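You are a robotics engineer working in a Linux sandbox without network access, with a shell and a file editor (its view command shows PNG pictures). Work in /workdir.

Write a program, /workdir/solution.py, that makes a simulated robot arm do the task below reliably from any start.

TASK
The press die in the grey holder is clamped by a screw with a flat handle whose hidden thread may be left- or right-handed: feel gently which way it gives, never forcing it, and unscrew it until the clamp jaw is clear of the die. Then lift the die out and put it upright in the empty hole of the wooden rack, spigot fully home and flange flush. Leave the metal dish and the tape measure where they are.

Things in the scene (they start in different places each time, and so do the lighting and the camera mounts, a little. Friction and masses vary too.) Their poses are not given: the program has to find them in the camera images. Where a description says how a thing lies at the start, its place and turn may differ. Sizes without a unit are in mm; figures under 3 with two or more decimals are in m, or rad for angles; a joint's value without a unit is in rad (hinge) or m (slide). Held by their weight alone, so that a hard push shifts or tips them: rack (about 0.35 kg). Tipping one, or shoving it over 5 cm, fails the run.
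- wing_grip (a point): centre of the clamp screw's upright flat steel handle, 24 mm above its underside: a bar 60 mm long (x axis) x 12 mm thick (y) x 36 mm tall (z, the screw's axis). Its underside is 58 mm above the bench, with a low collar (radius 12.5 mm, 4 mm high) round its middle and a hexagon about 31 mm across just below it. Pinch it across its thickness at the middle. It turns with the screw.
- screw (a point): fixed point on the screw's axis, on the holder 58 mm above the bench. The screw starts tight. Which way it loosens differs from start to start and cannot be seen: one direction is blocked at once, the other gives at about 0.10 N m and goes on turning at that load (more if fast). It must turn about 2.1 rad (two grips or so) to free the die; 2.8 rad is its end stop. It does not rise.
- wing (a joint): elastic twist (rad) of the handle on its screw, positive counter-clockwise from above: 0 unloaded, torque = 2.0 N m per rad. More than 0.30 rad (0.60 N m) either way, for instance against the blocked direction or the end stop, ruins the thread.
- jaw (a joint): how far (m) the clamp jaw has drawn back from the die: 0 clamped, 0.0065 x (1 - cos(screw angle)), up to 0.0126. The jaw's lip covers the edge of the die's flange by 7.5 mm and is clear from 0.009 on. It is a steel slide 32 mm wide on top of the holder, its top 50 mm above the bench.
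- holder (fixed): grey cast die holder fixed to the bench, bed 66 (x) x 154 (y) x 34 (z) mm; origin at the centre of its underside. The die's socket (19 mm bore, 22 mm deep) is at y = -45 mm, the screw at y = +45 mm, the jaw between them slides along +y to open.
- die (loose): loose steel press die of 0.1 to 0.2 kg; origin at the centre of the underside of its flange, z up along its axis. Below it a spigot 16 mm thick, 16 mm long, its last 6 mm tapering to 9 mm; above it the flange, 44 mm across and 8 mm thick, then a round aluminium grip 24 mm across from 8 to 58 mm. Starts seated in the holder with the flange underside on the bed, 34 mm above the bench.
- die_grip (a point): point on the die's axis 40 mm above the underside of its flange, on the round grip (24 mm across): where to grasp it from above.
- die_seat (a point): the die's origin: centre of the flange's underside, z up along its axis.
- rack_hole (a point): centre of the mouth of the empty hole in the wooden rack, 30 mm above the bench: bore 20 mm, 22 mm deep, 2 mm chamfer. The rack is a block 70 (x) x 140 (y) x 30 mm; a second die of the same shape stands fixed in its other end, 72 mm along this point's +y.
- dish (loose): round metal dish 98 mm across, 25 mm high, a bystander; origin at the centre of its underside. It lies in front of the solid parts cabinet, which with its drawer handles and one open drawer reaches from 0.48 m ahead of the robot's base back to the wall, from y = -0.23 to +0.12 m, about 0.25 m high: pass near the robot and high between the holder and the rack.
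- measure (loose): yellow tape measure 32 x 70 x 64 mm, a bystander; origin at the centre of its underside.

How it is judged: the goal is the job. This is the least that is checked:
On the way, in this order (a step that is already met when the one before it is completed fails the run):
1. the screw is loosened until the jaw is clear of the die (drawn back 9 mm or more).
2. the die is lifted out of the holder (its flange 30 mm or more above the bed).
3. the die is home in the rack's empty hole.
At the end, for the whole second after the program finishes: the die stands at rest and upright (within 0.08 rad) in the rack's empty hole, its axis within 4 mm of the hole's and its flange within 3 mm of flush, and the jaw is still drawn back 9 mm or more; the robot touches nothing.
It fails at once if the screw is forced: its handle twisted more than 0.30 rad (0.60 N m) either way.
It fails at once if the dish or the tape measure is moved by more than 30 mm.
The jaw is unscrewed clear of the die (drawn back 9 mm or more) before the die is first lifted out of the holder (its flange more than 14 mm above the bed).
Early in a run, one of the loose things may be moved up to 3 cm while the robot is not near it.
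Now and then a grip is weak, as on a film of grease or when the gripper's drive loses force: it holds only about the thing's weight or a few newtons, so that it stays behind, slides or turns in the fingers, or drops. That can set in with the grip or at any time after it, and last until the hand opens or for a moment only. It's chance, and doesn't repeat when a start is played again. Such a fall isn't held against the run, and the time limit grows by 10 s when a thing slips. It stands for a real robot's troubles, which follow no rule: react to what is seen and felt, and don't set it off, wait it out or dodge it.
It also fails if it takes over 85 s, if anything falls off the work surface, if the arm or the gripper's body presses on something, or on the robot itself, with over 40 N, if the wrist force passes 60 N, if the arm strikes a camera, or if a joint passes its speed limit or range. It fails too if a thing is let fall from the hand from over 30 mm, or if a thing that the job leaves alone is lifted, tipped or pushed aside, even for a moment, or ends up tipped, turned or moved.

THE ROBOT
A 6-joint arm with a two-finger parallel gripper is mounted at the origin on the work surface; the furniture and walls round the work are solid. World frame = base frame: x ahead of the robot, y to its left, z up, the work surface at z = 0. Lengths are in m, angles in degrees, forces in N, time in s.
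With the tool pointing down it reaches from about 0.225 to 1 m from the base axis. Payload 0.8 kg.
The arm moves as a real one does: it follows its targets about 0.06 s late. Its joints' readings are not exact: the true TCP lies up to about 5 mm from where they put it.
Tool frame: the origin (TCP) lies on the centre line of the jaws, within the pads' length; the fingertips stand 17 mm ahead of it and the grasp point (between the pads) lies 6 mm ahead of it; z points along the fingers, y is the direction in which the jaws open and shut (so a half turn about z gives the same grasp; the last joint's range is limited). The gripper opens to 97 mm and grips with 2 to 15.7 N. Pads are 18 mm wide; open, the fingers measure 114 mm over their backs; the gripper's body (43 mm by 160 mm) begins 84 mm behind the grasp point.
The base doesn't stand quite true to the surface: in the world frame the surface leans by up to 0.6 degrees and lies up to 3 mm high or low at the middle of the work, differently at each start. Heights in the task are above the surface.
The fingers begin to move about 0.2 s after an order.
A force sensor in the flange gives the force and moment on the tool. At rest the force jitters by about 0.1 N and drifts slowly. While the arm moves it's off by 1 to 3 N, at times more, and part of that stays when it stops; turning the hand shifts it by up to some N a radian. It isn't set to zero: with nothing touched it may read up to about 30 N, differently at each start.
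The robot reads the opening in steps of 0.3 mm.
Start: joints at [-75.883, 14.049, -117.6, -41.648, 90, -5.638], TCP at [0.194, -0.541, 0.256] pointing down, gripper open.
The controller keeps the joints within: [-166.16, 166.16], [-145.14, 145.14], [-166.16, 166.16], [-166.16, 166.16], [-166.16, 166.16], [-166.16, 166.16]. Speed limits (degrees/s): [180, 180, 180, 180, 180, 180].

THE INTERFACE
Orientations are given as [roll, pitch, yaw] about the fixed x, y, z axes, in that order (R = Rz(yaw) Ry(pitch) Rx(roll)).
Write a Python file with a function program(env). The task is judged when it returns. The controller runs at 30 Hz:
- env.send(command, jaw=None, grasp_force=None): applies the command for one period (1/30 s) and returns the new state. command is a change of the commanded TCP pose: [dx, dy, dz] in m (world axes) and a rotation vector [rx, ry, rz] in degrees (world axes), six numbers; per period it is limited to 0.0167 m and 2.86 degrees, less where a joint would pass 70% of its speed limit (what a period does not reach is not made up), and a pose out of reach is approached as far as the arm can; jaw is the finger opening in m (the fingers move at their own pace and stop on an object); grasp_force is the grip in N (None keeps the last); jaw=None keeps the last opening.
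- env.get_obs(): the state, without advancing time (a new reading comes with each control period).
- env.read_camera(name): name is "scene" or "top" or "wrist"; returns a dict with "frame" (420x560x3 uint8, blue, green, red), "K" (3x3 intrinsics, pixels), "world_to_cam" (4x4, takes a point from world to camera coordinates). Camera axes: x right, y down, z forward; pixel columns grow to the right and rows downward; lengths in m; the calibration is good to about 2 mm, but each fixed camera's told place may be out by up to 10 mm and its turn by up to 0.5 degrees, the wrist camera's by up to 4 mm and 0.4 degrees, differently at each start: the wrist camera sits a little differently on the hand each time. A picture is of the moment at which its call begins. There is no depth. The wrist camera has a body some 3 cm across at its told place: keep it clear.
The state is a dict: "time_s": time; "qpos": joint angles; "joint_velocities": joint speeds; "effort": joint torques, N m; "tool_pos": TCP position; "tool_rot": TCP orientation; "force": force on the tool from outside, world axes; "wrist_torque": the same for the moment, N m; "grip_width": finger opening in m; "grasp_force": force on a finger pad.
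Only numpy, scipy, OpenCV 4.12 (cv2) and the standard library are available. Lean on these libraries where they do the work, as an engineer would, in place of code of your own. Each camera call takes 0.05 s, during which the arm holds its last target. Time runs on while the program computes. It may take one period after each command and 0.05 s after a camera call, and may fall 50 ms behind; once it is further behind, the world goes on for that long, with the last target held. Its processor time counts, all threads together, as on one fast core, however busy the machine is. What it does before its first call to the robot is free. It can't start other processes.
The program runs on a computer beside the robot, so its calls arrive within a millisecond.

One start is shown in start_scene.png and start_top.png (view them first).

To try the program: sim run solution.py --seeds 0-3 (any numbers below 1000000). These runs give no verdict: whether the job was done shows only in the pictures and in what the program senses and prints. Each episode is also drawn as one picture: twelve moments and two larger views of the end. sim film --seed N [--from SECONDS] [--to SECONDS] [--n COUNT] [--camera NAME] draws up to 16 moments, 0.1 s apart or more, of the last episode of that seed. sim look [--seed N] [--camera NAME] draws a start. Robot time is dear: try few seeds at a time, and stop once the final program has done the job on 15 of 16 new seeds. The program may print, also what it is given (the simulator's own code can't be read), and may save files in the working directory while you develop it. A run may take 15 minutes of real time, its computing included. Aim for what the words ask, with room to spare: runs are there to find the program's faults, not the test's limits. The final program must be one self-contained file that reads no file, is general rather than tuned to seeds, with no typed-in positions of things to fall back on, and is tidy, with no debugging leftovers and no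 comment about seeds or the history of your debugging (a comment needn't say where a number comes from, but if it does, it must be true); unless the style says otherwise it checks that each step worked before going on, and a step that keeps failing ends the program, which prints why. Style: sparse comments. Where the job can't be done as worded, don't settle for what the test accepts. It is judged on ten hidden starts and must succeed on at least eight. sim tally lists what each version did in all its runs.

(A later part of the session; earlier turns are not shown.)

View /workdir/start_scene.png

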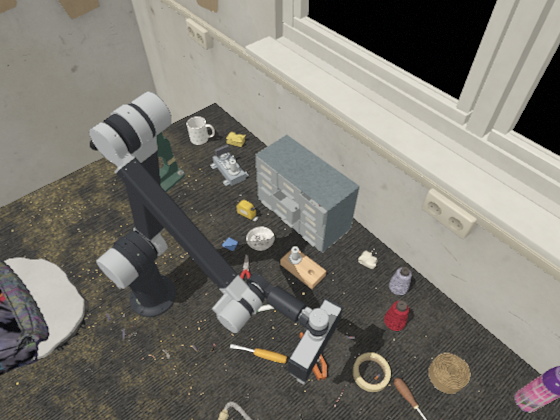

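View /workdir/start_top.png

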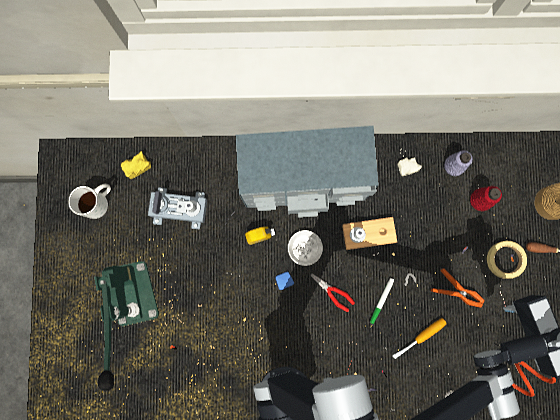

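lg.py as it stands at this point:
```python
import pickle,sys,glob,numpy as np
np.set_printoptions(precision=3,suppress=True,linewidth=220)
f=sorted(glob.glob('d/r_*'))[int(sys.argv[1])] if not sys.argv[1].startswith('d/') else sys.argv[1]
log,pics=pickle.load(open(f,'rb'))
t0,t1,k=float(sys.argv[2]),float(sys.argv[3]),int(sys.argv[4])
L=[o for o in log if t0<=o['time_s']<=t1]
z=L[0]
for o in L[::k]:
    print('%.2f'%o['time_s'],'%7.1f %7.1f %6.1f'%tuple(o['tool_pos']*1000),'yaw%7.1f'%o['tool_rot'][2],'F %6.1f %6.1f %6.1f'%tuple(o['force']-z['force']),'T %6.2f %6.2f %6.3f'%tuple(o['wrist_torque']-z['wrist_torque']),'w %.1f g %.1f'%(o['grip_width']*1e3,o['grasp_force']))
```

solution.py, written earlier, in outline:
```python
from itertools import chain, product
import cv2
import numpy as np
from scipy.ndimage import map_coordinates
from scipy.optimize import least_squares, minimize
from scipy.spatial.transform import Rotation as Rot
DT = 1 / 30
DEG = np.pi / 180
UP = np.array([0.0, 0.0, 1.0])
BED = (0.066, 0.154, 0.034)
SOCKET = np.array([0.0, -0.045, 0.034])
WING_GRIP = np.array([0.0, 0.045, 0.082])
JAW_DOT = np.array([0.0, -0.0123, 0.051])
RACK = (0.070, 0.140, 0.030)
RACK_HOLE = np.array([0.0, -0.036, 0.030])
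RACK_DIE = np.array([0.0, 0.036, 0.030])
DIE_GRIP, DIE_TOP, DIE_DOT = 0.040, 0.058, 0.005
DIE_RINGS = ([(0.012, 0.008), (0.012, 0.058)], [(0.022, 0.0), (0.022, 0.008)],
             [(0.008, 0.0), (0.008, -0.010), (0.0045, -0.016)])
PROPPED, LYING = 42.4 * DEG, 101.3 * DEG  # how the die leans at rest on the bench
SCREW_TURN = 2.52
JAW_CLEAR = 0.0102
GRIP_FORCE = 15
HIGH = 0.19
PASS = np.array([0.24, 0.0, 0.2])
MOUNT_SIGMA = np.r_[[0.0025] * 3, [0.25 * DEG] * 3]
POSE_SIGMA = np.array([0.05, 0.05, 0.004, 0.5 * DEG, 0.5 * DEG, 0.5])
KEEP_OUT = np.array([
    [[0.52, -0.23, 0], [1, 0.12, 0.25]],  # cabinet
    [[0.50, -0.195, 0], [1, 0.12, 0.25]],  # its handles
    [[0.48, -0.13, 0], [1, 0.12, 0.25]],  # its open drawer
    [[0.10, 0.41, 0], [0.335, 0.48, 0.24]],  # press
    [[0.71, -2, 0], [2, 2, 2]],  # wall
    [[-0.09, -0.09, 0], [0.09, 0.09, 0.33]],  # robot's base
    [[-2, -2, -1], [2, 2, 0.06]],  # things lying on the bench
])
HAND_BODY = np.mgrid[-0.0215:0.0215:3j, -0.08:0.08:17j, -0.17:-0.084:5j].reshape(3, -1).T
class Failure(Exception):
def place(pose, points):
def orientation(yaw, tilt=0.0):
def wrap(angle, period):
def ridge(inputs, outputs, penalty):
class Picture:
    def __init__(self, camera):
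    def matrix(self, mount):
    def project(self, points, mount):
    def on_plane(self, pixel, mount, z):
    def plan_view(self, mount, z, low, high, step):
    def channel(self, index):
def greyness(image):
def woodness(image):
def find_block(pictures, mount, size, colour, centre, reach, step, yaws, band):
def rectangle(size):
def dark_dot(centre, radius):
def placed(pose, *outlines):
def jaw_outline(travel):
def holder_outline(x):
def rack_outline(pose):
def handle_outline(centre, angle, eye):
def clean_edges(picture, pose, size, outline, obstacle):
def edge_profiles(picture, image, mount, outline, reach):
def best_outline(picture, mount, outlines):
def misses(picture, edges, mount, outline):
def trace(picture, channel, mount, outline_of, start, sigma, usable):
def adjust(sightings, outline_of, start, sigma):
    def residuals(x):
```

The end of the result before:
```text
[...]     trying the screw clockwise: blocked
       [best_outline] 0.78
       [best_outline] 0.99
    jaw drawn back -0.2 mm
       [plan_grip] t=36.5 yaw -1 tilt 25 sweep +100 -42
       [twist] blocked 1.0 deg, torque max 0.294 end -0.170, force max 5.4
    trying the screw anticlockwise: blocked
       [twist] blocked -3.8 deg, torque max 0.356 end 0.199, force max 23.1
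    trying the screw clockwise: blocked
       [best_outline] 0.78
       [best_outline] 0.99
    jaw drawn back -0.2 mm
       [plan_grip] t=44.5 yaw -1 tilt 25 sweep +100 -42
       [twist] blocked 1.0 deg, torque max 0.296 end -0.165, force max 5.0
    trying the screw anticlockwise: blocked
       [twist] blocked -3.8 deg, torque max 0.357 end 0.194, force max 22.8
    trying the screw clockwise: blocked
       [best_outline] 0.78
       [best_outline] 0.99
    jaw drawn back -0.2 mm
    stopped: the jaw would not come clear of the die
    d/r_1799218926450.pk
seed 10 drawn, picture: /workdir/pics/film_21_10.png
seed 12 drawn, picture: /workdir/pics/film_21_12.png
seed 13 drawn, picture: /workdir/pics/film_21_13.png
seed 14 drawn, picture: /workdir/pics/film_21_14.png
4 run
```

```bash
cd /workdir; wc -l solution.py; cat > t11.py <<'E'
from solution import *
import pickle
np.set_printoptions(precision=3,suppress=True,linewidth=250)
J=Job.__new__(Job); J.camera_offset=np.array([.0812,-.014,-.1417]); J.rack=np.array([.47,.28,0,0,0,0])
for h in ([.47175,-.3356,.0037,0,0,-.532],[.442,-.288,.0037,0,0,.0156]):
    J.holder=np.array(h); g=place(J.holder,WING_GRIP); ys=np.arange(-210,111,10); print(g); print('     ',' '.join('%4d'%y for y in ys))
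    for off in (0,.018,-.018):
      for t in (0,10,-10,25,-25,35,-35):
        if off*t>0: continue
        print('%3d%3d'%(off*1e3,t),' '.join('%4d'%max(-99,1e3*J.room(g+orientation(y*DEG).apply([off,0,0]),y*DEG,t*DEG)[0]) for y in ys))
# wall
log,pics=pickle.load(open('d/r_1799217549754.pk','rb')); m=np.array([1.22,-0.4,-0.41,-2.76,-1.23,-0.77])/1e3
p=Picture(pics[5][1]); print([p.on_plane(u,m,.001) for u in ((112,2),(20,330))]); cv2.imwrite('m.png',p.frame)
# lever
for f,t0,t1 in (('d/r_1799217988550.pk',9.3,13.5),('d/r_1799217927978.pk',7.3,10.8),('d/r_1799217928092.pk',9.5,10.8),('d/r_1799218926450.pk',8,10)):
    log,_=pickle.load(open(f,'rb')); L=[o for o in log if t0<o['time_s']<t1 and o['grasp_force']>14]
    R=Rot.from_euler('xyz',[o['tool_rot'] for o in L],degrees=True); F=np.array([o['force'] for o in L]); T=np.array([o['wrist_torque'] for o in L])
    F=R.inv().apply(F-F[0]);T=R.inv().apply(T-T[0]); y=np.array([o['tool_rot'][2] for o in L])*DEG
    for a,b in ((0,1),(1,0)):
        A=np.c_[F[:,b],y,np.ones(len(y))]; k=np.linalg.lstsq(A,T[:,a],rcond=None)[0]; print(f,a,k,np.ptp(F[:,b]).round(1),(A@k-T[:,a]).std().round(3))
E
python3 t11.py; python3 lg.py d/r_1799218926450.pk 7 10.5 2
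```

View /workdir/m.png

```text
796 solution.py
[ 0.495 -0.297  0.086]
      -210 -200 -190 -180 -170 -160 -150 -140 -130 -120 -110 -100  -90  -80  -70  -60  -50  -40  -30  -20  -10    0   10   20   30   40   50   60   70   80   90  100  110
  0  0  -99  -99  -99    3   15   23   34   41   46   49   49   48   45   31   19    8    0    0    0    0    0    3   15    7   -3  -14  -18  -18   -7    2   10   23   19
  0 10  -99  -99  -99    0    0    0    6   12   17   19   19   19   16    3    0    0    0    0    0    0    5   18   25   16    9    2   -2   -2    4   13   23   32   33
  0-10  -99  -99  -99   18   25   36   49   56   61   64   64   63   60   46   33   21   10    1    0    0    0    0    0    0  -15  -18  -18  -18  -18  -16    1    3    0
  0 25  -99  -99  -99  -99    0    0    0   -8  -12  -13  -13   -9   -5    0    0    0    0    0    0   13   21   30   34   33   34   34   36   38   41   44   48   51  -99
  0-25  -99  -99  -99   30   43   57   59   59   59   59   59   59   59   59   54   40   27   15    5    0    0    0    0   -9  -18  -18  -18  -18  -18  -18   -5    0    0
  0 35  -99  -99  -99  -99    0   -2  -20  -30  -30  -30  -30  -30  -24   -4    0    0    0    0   11   17   27   42   48   48   48   48   48   48   48   48   48   48  -99
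  0-35  -99  -99  -99   42   48   48   48   47   44   47   48   48   48   48   48   48   38   25   12    2    0    0    0  -14  -20  -30  -30  -30  -30  -30  -24   -4    0
 18  0  -99  -99  -99   21   27   38   52   59   64   66   66   66   63   49   36   23   12    3    0    0    0    0    0    1  -12  -18  -18  -18  -14  -15    1   14    2
 18-10  -99  -99  -99   27   39   53   67   70   70   70   70   70   70   64   50   36   24   12    3    0    0    0    0   -6  -18  -18  -18  -18  -18  -18    0    0    0
 18-25  -99  -99  -99   45   59   59   59   59   59   59   59   59   59   59   59   56   41   27   14    3    0    0    0  -16  -18  -18  -18  -18  -18  -18  -12   -1    0
 18-35  -99  -99  -99   48   48   48   48   48   48   48   48   48   48   48   48   48   48   36   21    8    0    0    0  -18  -29  -30  -30  -30  -30  -30  -24   -1    0
-18  0  -99  -99  -99    0    0    8   16   23   28   31   32   30   27   14    2    0    0    0    0    0    8   21   24   14    5   -2   -8  -10    0   10   21   32   36
-18 10  -99  -99  -99    0    0    0    0    0    1    2    2    2    0    0    0    0    0    0    0    8   21   27   28   22   18   14   13   15   19   24   31   38   45
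-18 25  -99  -99  -99  -99    0    0   -6  -13  -13  -13  -13  -13  -12   -1    0    0    0    0   11   18   30   42   44   46   49   51   54   56   59   59   59   59  -99
-18 35  -99  -99  -99  -99    0   -8  -29  -30  -30  -30  -30  -30  -24   -1    0    0    0    1   11   25   41   48   48   48   48   48   48   48   48   48   48   48  -99
[ 0.441 -0.243  0.086]
      -210 -200 -190 -180 -170 -160 -150 -140 -130 -120 -110 -100  -90  -80  -70  -60  -50  -40  -30  -20  -10    0   10   20   30   40   50   60   70   80   90  100  110
  0  0  -99  -99  -99   37   43   50   53   47   39   29   17    5    0    0    0    0    0    0    0    9   -4  -18  -16  -10  -18  -12    0   12   17    5    0    0    0
  0 10  -99  -99  -99    8   15   21   23   17   10    1    0    0    0    0    0    0    0    2   12   10    5    5    7    1    1    7   15   25   32   20    6    0    0
  0-10  -99  -99  -99   46   56   65   68   62   53   44   32   20    6    0    0    0    0    0    0    0    0  -18  -18  -18  -18  -18  -15   -2    0    0    0    0    0
  0 25  -99  -99  -99  -99  -13  -13  -12  -13  -12   -6    0    0    0    0    0    0    7   19   32   38   38   38   39   40   43   45   48   52   55   42   29   14  -99
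  0-25  -99  -99  -99   60   59   59   59   59   59   59   55   42   29   14    0    0    0    0    0    0    0  -18  -18  -18  -18  -18  -18  -18  -11    0    0    0    0
  0 35  -99  -99  -99  -99  -30  -30  -30  -30  -30  -28  -24  -11    0    0    0    4   17   30   37   48   52   54   49   48   48   48   48   48   48   48   43   29  -99
  0-35  -99  -99  -99   54   49   48   48   48   48   48   46   47   43   29   14    0    0    0    0    0    0  -18  -30  -30  -30  -30  -30  -28  -24  -11    0    0    0
 18  0  -99  -99  -99   48   59   68   70   65   57   47   35   23    9    0    2    0    0    0    0    0   -1  -18  -18  -18  -18  -18  -12    2    0    0    0    0    0
 18-10  -99  -99  -99   60   70   70   70   70   70   62   50   38   24   10    0    0    0    0    0    0    0  -18  -18  -18  -18  -18  -18  -18   -8    0    0    0    0
 18-25  -99  -99  -99   67   62   59   59   59   59   59   59   59   47   32   17    2    0    0    0    0    0  -18  -18  -18  -18  -18  -18  -18  -17    0    0    0    0
 18-35  -99  -99  -99   65   56   50   48   48   48   48   48   48   48   46   31   15    0    0    0    0    0  -18  -30  -30  -30  -30  -30  -30  -30  -14    0    0    0
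-18  0  -99  -99  -99   19   26   32   35   29   21   11    0    0    0    0    0    0    0    4   15    7    0   -2    0   -4   -6    1   10   21   32   23    9    0    2
-18 10  -99  -99  -99    0    0    4    6    0    0    0    0    0    0    0    0    0    4   16   25   22   21   22   18   17   19   23   28   34   41   38   24   10    0
-18 25  -99  -99  -99  -99  -13  -13  -13  -13  -13  -11   -5    0    0    0    0    6   19   31   38   48   51   53   56   58   59   59   59   59   59   59   47   32  -99
-18 35  -99  -99  -99  -99  -30  -30  -30  -30  -30  -30  -30  -14    0    0    0   10   22   31   45   59   61   65   56   50   48   48   48   48   48   48   48   46  -99
[array([0.735, 0.279, 0.001]), array([0.75 , 0.569, 0.001])]
d/r_1799217988550.pk 0 [-0.197  0.761  0.313] 13.5 0.068
d/r_1799217988550.pk 1 [0.188 0.657 0.378] 9.7 0.066
d/r_1799217927978.pk 0 [-0.207  0.044  0.022] 3.9 0.055
d/r_1799217927978.pk 1 [ 0.151 -0.043 -0.063] 2.7 0.055
d/r_1799217928092.pk 0 [-0.185  0.6    0.248] 5.5 0.037
d/r_1799217928092.pk 1 [0.194 0.076 0.051] 6.9 0.052
d/r_1799218926450.pk 0 [ -0.113 -14.589   0.267] 5.0 0.011
d/r_1799218926450.pk 1 [0.16  3.736 0.02 ] 4.3 0.034
7.03   419.1  -239.8  207.2 yaw    0.8 F    0.0    0.0    0.0 T   0.00   0.00  0.000 w 40.1 g 0.0
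7.09   421.1  -241.6  207.5 yaw    1.1 F   -0.3   -0.6    1.5 T  -0.00  -0.09 -0.009 w 40.1 g 0.0
7.16   423.3  -243.7  202.3 yaw    1.3 F    1.7   -1.1    1.6 T  -0.01  -0.09 -0.024 w 40.1 g 0.0
7.22   424.0  -244.4  191.8 yaw    1.3 F    0.9   -0.5    1.6 T  -0.01  -0.06 -0.017 w 40.1 g 0.0
7.29   423.9  -244.3  178.7 yaw    1.3 F    0.9   -1.4    1.8 T  -0.00  -0.05 -0.021 w 40.1 g 0.0
7.36   423.7  -244.1  165.0 yaw    1.2 F    0.8   -0.3    1.6 T  -0.01  -0.05 -0.016 w 40.1 g 0.0
7.42   423.6  -243.9  152.2 yaw    1.2 F    0.9   -1.6    0.5 T  -0.01  -0.05 -0.016 w 40.1 g 0.0
7.49   423.4  -243.8  141.0 yaw    1.1 F    0.8   -1.0    1.5 T  -0.00  -0.04 -0.018 w 40.1 g 0.0
7.56   423.2  -243.6  132.6 yaw    1.1 F    0.3   -0.9    0.2 T   0.00  -0.04 -0.010 w 40.1 g 0.0
7.62   422.9  -243.3  128.0 yaw    1.1 F    0.1   -0.1    0.1 T   0.00  -0.03 -0.020 w 40.1 g 0.0
7.69   422.6  -243.4  127.6 yaw    1.1 F    1.0   -0.7    0.9 T  -0.01  -0.09 -0.013 w 40.1 g 0.0
7.76   422.3  -243.3  127.6 yaw    1.0 F    0.8   -0.7    0.7 T  -0.02  -0.04 -0.017 w 40.1 g 0.0
7.83   422.3  -243.5  127.9 yaw    1.1 F    1.0   -0.3    0.6 T  -0.01  -0.04 -0.008 w 40.1 g 0.0
7.89   422.7  -243.8  127.6 yaw    1.1 F    0.6   -0.6    1.8 T  -0.00  -0.07 -0.020 w 40.1 g 0.0
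7.96   422.6  -243.7  124.6 yaw    1.0 F    1.3   -0.3    1.1 T  -0.02  -0.06 -0.023 w 40.1 g 0.0
8.03   422.6  -243.2  119.7 yaw    0.8 F    0.8    0.4    1.8 T  -0.00  -0.02 -0.023 w 40.1 g 0.0
8.09   424.2  -242.9  114.4 yaw    0.7 F    0.5    0.0    1.1 T  -0.00  -0.04 -0.008 w 40.1 g 0.0
8.16   427.0  -243.1  109.3 yaw    0.7 F    1.5    0.2    1.1 T  -0.01  -0.05 -0.014 w 40.1 g 0.0
8.22   429.9  -243.2  104.5 yaw    0.8 F    0.4   -0.3    0.9 T  -0.00  -0.06 -0.010 w 40.1 g 0.0
8.29   432.6  -243.1   99.9 yaw    0.8 F    0.2   -0.8    1.9 T  -0.00  -0.06 -0.012 w 40.1 g 0.0
8.36   434.8  -242.9   96.0 yaw    0.9 F    0.7   -0.6    1.3 T  -0.01  -0.05 -0.014 w 40.1 g 0.0
8.43   436.5  -242.8   93.0 yaw    0.9 F   -0.0   -0.9    1.1 T  -0.00  -0.05 -0.008 w 40.1 g 0.0
8.49   437.6  -242.6   91.2 yaw    1.0 F    0.7   -0.4    1.2 T  -0.01  -0.05 -0.013 w 40.1 g 0.0
8.56   438.0  -242.6   90.7 yaw    1.0 F    0.7   -0.7    0.8 T  -0.00  -0.06 -0.016 w 40.1 g 0.0
8.62   438.1  -242.5   90.8 yaw    1.0 F    0.5   -0.5    0.9 T  -0.01  -0.06 -0.016 w 40.1 g 0.0
8.69   438.1  -242.6   90.8 yaw    1.0 F    0.5   -0.4    1.2 T  -0.01  -0.05 -0.016 w 40.1 g 0.0
8.76   438.1  -242.6   90.8 yaw    1.0 F    0.4   -0.5    1.4 T  -0.01  -0.06 -0.013 w 40.1 g 0.0
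8.82   438.1  -242.6   90.8 yaw    1.0 F    0.5   -0.5    1.1 T  -0.01  -0.06 -0.016 w 40.1 g 0.0
8.89   438.0  -242.6   90.8 yaw    1.0 F    0.3   -0.6    0.9 T  -0.01  -0.06 -0.010 w 40.1 g 0.0
8.96   438.0  -242.6   90.8 yaw    1.0 F    0.3   -0.5    1.1 T  -0.01  -0.06 -0.004 w 40.1 g 0.0
9.03   438.0  -242.6   90.8 yaw    1.0 F    0.3   -0.3    0.9 T  -0.02  -0.05  0.004 w 40.1 g 0.0
9.09   438.0  -242.6   90.8 yaw    1.0 F    0.3   -0.4    1.0 T  -0.01  -0.06 -0.015 w 40.1 g 0.0
9.16   438.0  -242.6   90.8 yaw    1.0 F    0.4   -0.6    1.1 T  -0.00  -0.06 -0.016 w 40.1 g 0.0
9.22   438.0  -242.6   90.8 yaw    1.0 F    0.5   -0.4    1.2 T  -0.01  -0.06 -0.009 w 38.4 g 0.0
9.29   438.0  -242.6   90.8 yaw    1.0 F    0.3   -0.5    1.2 T  -0.01  -0.05 -0.012 w 30.8 g 0.0
9.36   438.0  -242.6   90.8 yaw    1.0 F    0.4   -0.6    1.0 T  -0.00  -0.05 -0.013 w 21.5 g 0.0
9.43   437.9  -242.9   90.8 yaw    1.0 F    1.2   -4.4    0.4 T  -0.78  -0.28 -0.322 w 12.1 g 7.8
9.49   438.1  -243.1   90.8 yaw    1.0 F   -0.1   -1.1   -0.4 T  -0.19   0.22 -0.060 w 12.1 g 15.0
9.56   438.1  -243.1   90.8 yaw    1.0 F   -0.2   -1.1   -0.2 T  -0.19   0.18 -0.064 w 12.1 g 15.0
9.62   438.1  -243.2   90.8 yaw    1.0 F   -0.3   -1.2   -0.2 T  -0.19   0.17 -0.065 w 12.1 g 15.0
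9.69   438.1  -243.1   90.8 yaw    1.0 F   -0.3   -1.2   -0.2 T  -0.18   0.18 -0.075 w 12.1 g 15.0
9.76   438.1  -243.2   90.8 yaw    1.0 F   -0.4   -1.3    0.0 T  -0.19   0.18 -0.069 w 12.1 g 15.0
9.82   438.0  -243.1   90.8 yaw    1.2 F    1.5   -2.1   -2.2 T  -0.33   0.05 -0.146 w 12.1 g 14.9
9.89   438.1  -243.0   90.9 yaw    1.9 F   -1.0   -4.1   -2.9 T  -0.69   0.35 -0.324 w 12.1 g 14.9
9.96   438.2  -242.9   90.9 yaw    2.3 F   -1.6   -6.1   -5.3 T  -0.99   0.66 -0.448 w 12.1 g 14.9
10.03   438.2  -242.9   90.9 yaw    2.2 F   -1.1   -6.1   -6.3 T  -1.06   0.64 -0.471 w 12.1 g 14.9
10.09   438.1  -243.0   91.0 yaw    1.6 F    0.5   -4.6  -11.3 T  -0.82   0.85 -0.329 w 12.1 g 14.9
10.16   438.1  -243.1   91.0 yaw    1.1 F    1.3   -2.8  -17.5 T  -0.51   1.13 -0.175 w 12.1 g 14.9
10.22   438.1  -243.3   91.1 yaw    0.8 F    1.2   -0.7  -22.5 T  -0.17   1.51 -0.015 w 12.1 g 14.9
10.29   438.1  -243.3   91.1 yaw    0.4 F   -1.2    0.9  -20.5 T   0.10   1.83  0.130 w 12.1 g 15.0
10.36   438.2  -243.3   91.0 yaw   -0.2 F   -2.8    0.9  -17.7 T   0.18   1.89  0.163 w 12.1 g 15.0
10.43   438.2  -243.2   91.0 yaw   -1.0 F   -4.5    0.8  -13.2 T   0.25   1.95  0.206 w 12.1 g 15.0
10.49   438.3  -243.2   91.0 yaw   -1.7 F   -6.0    1.0   -9.1 T   0.25   1.94  0.205 w 12.1 g 15.0
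```

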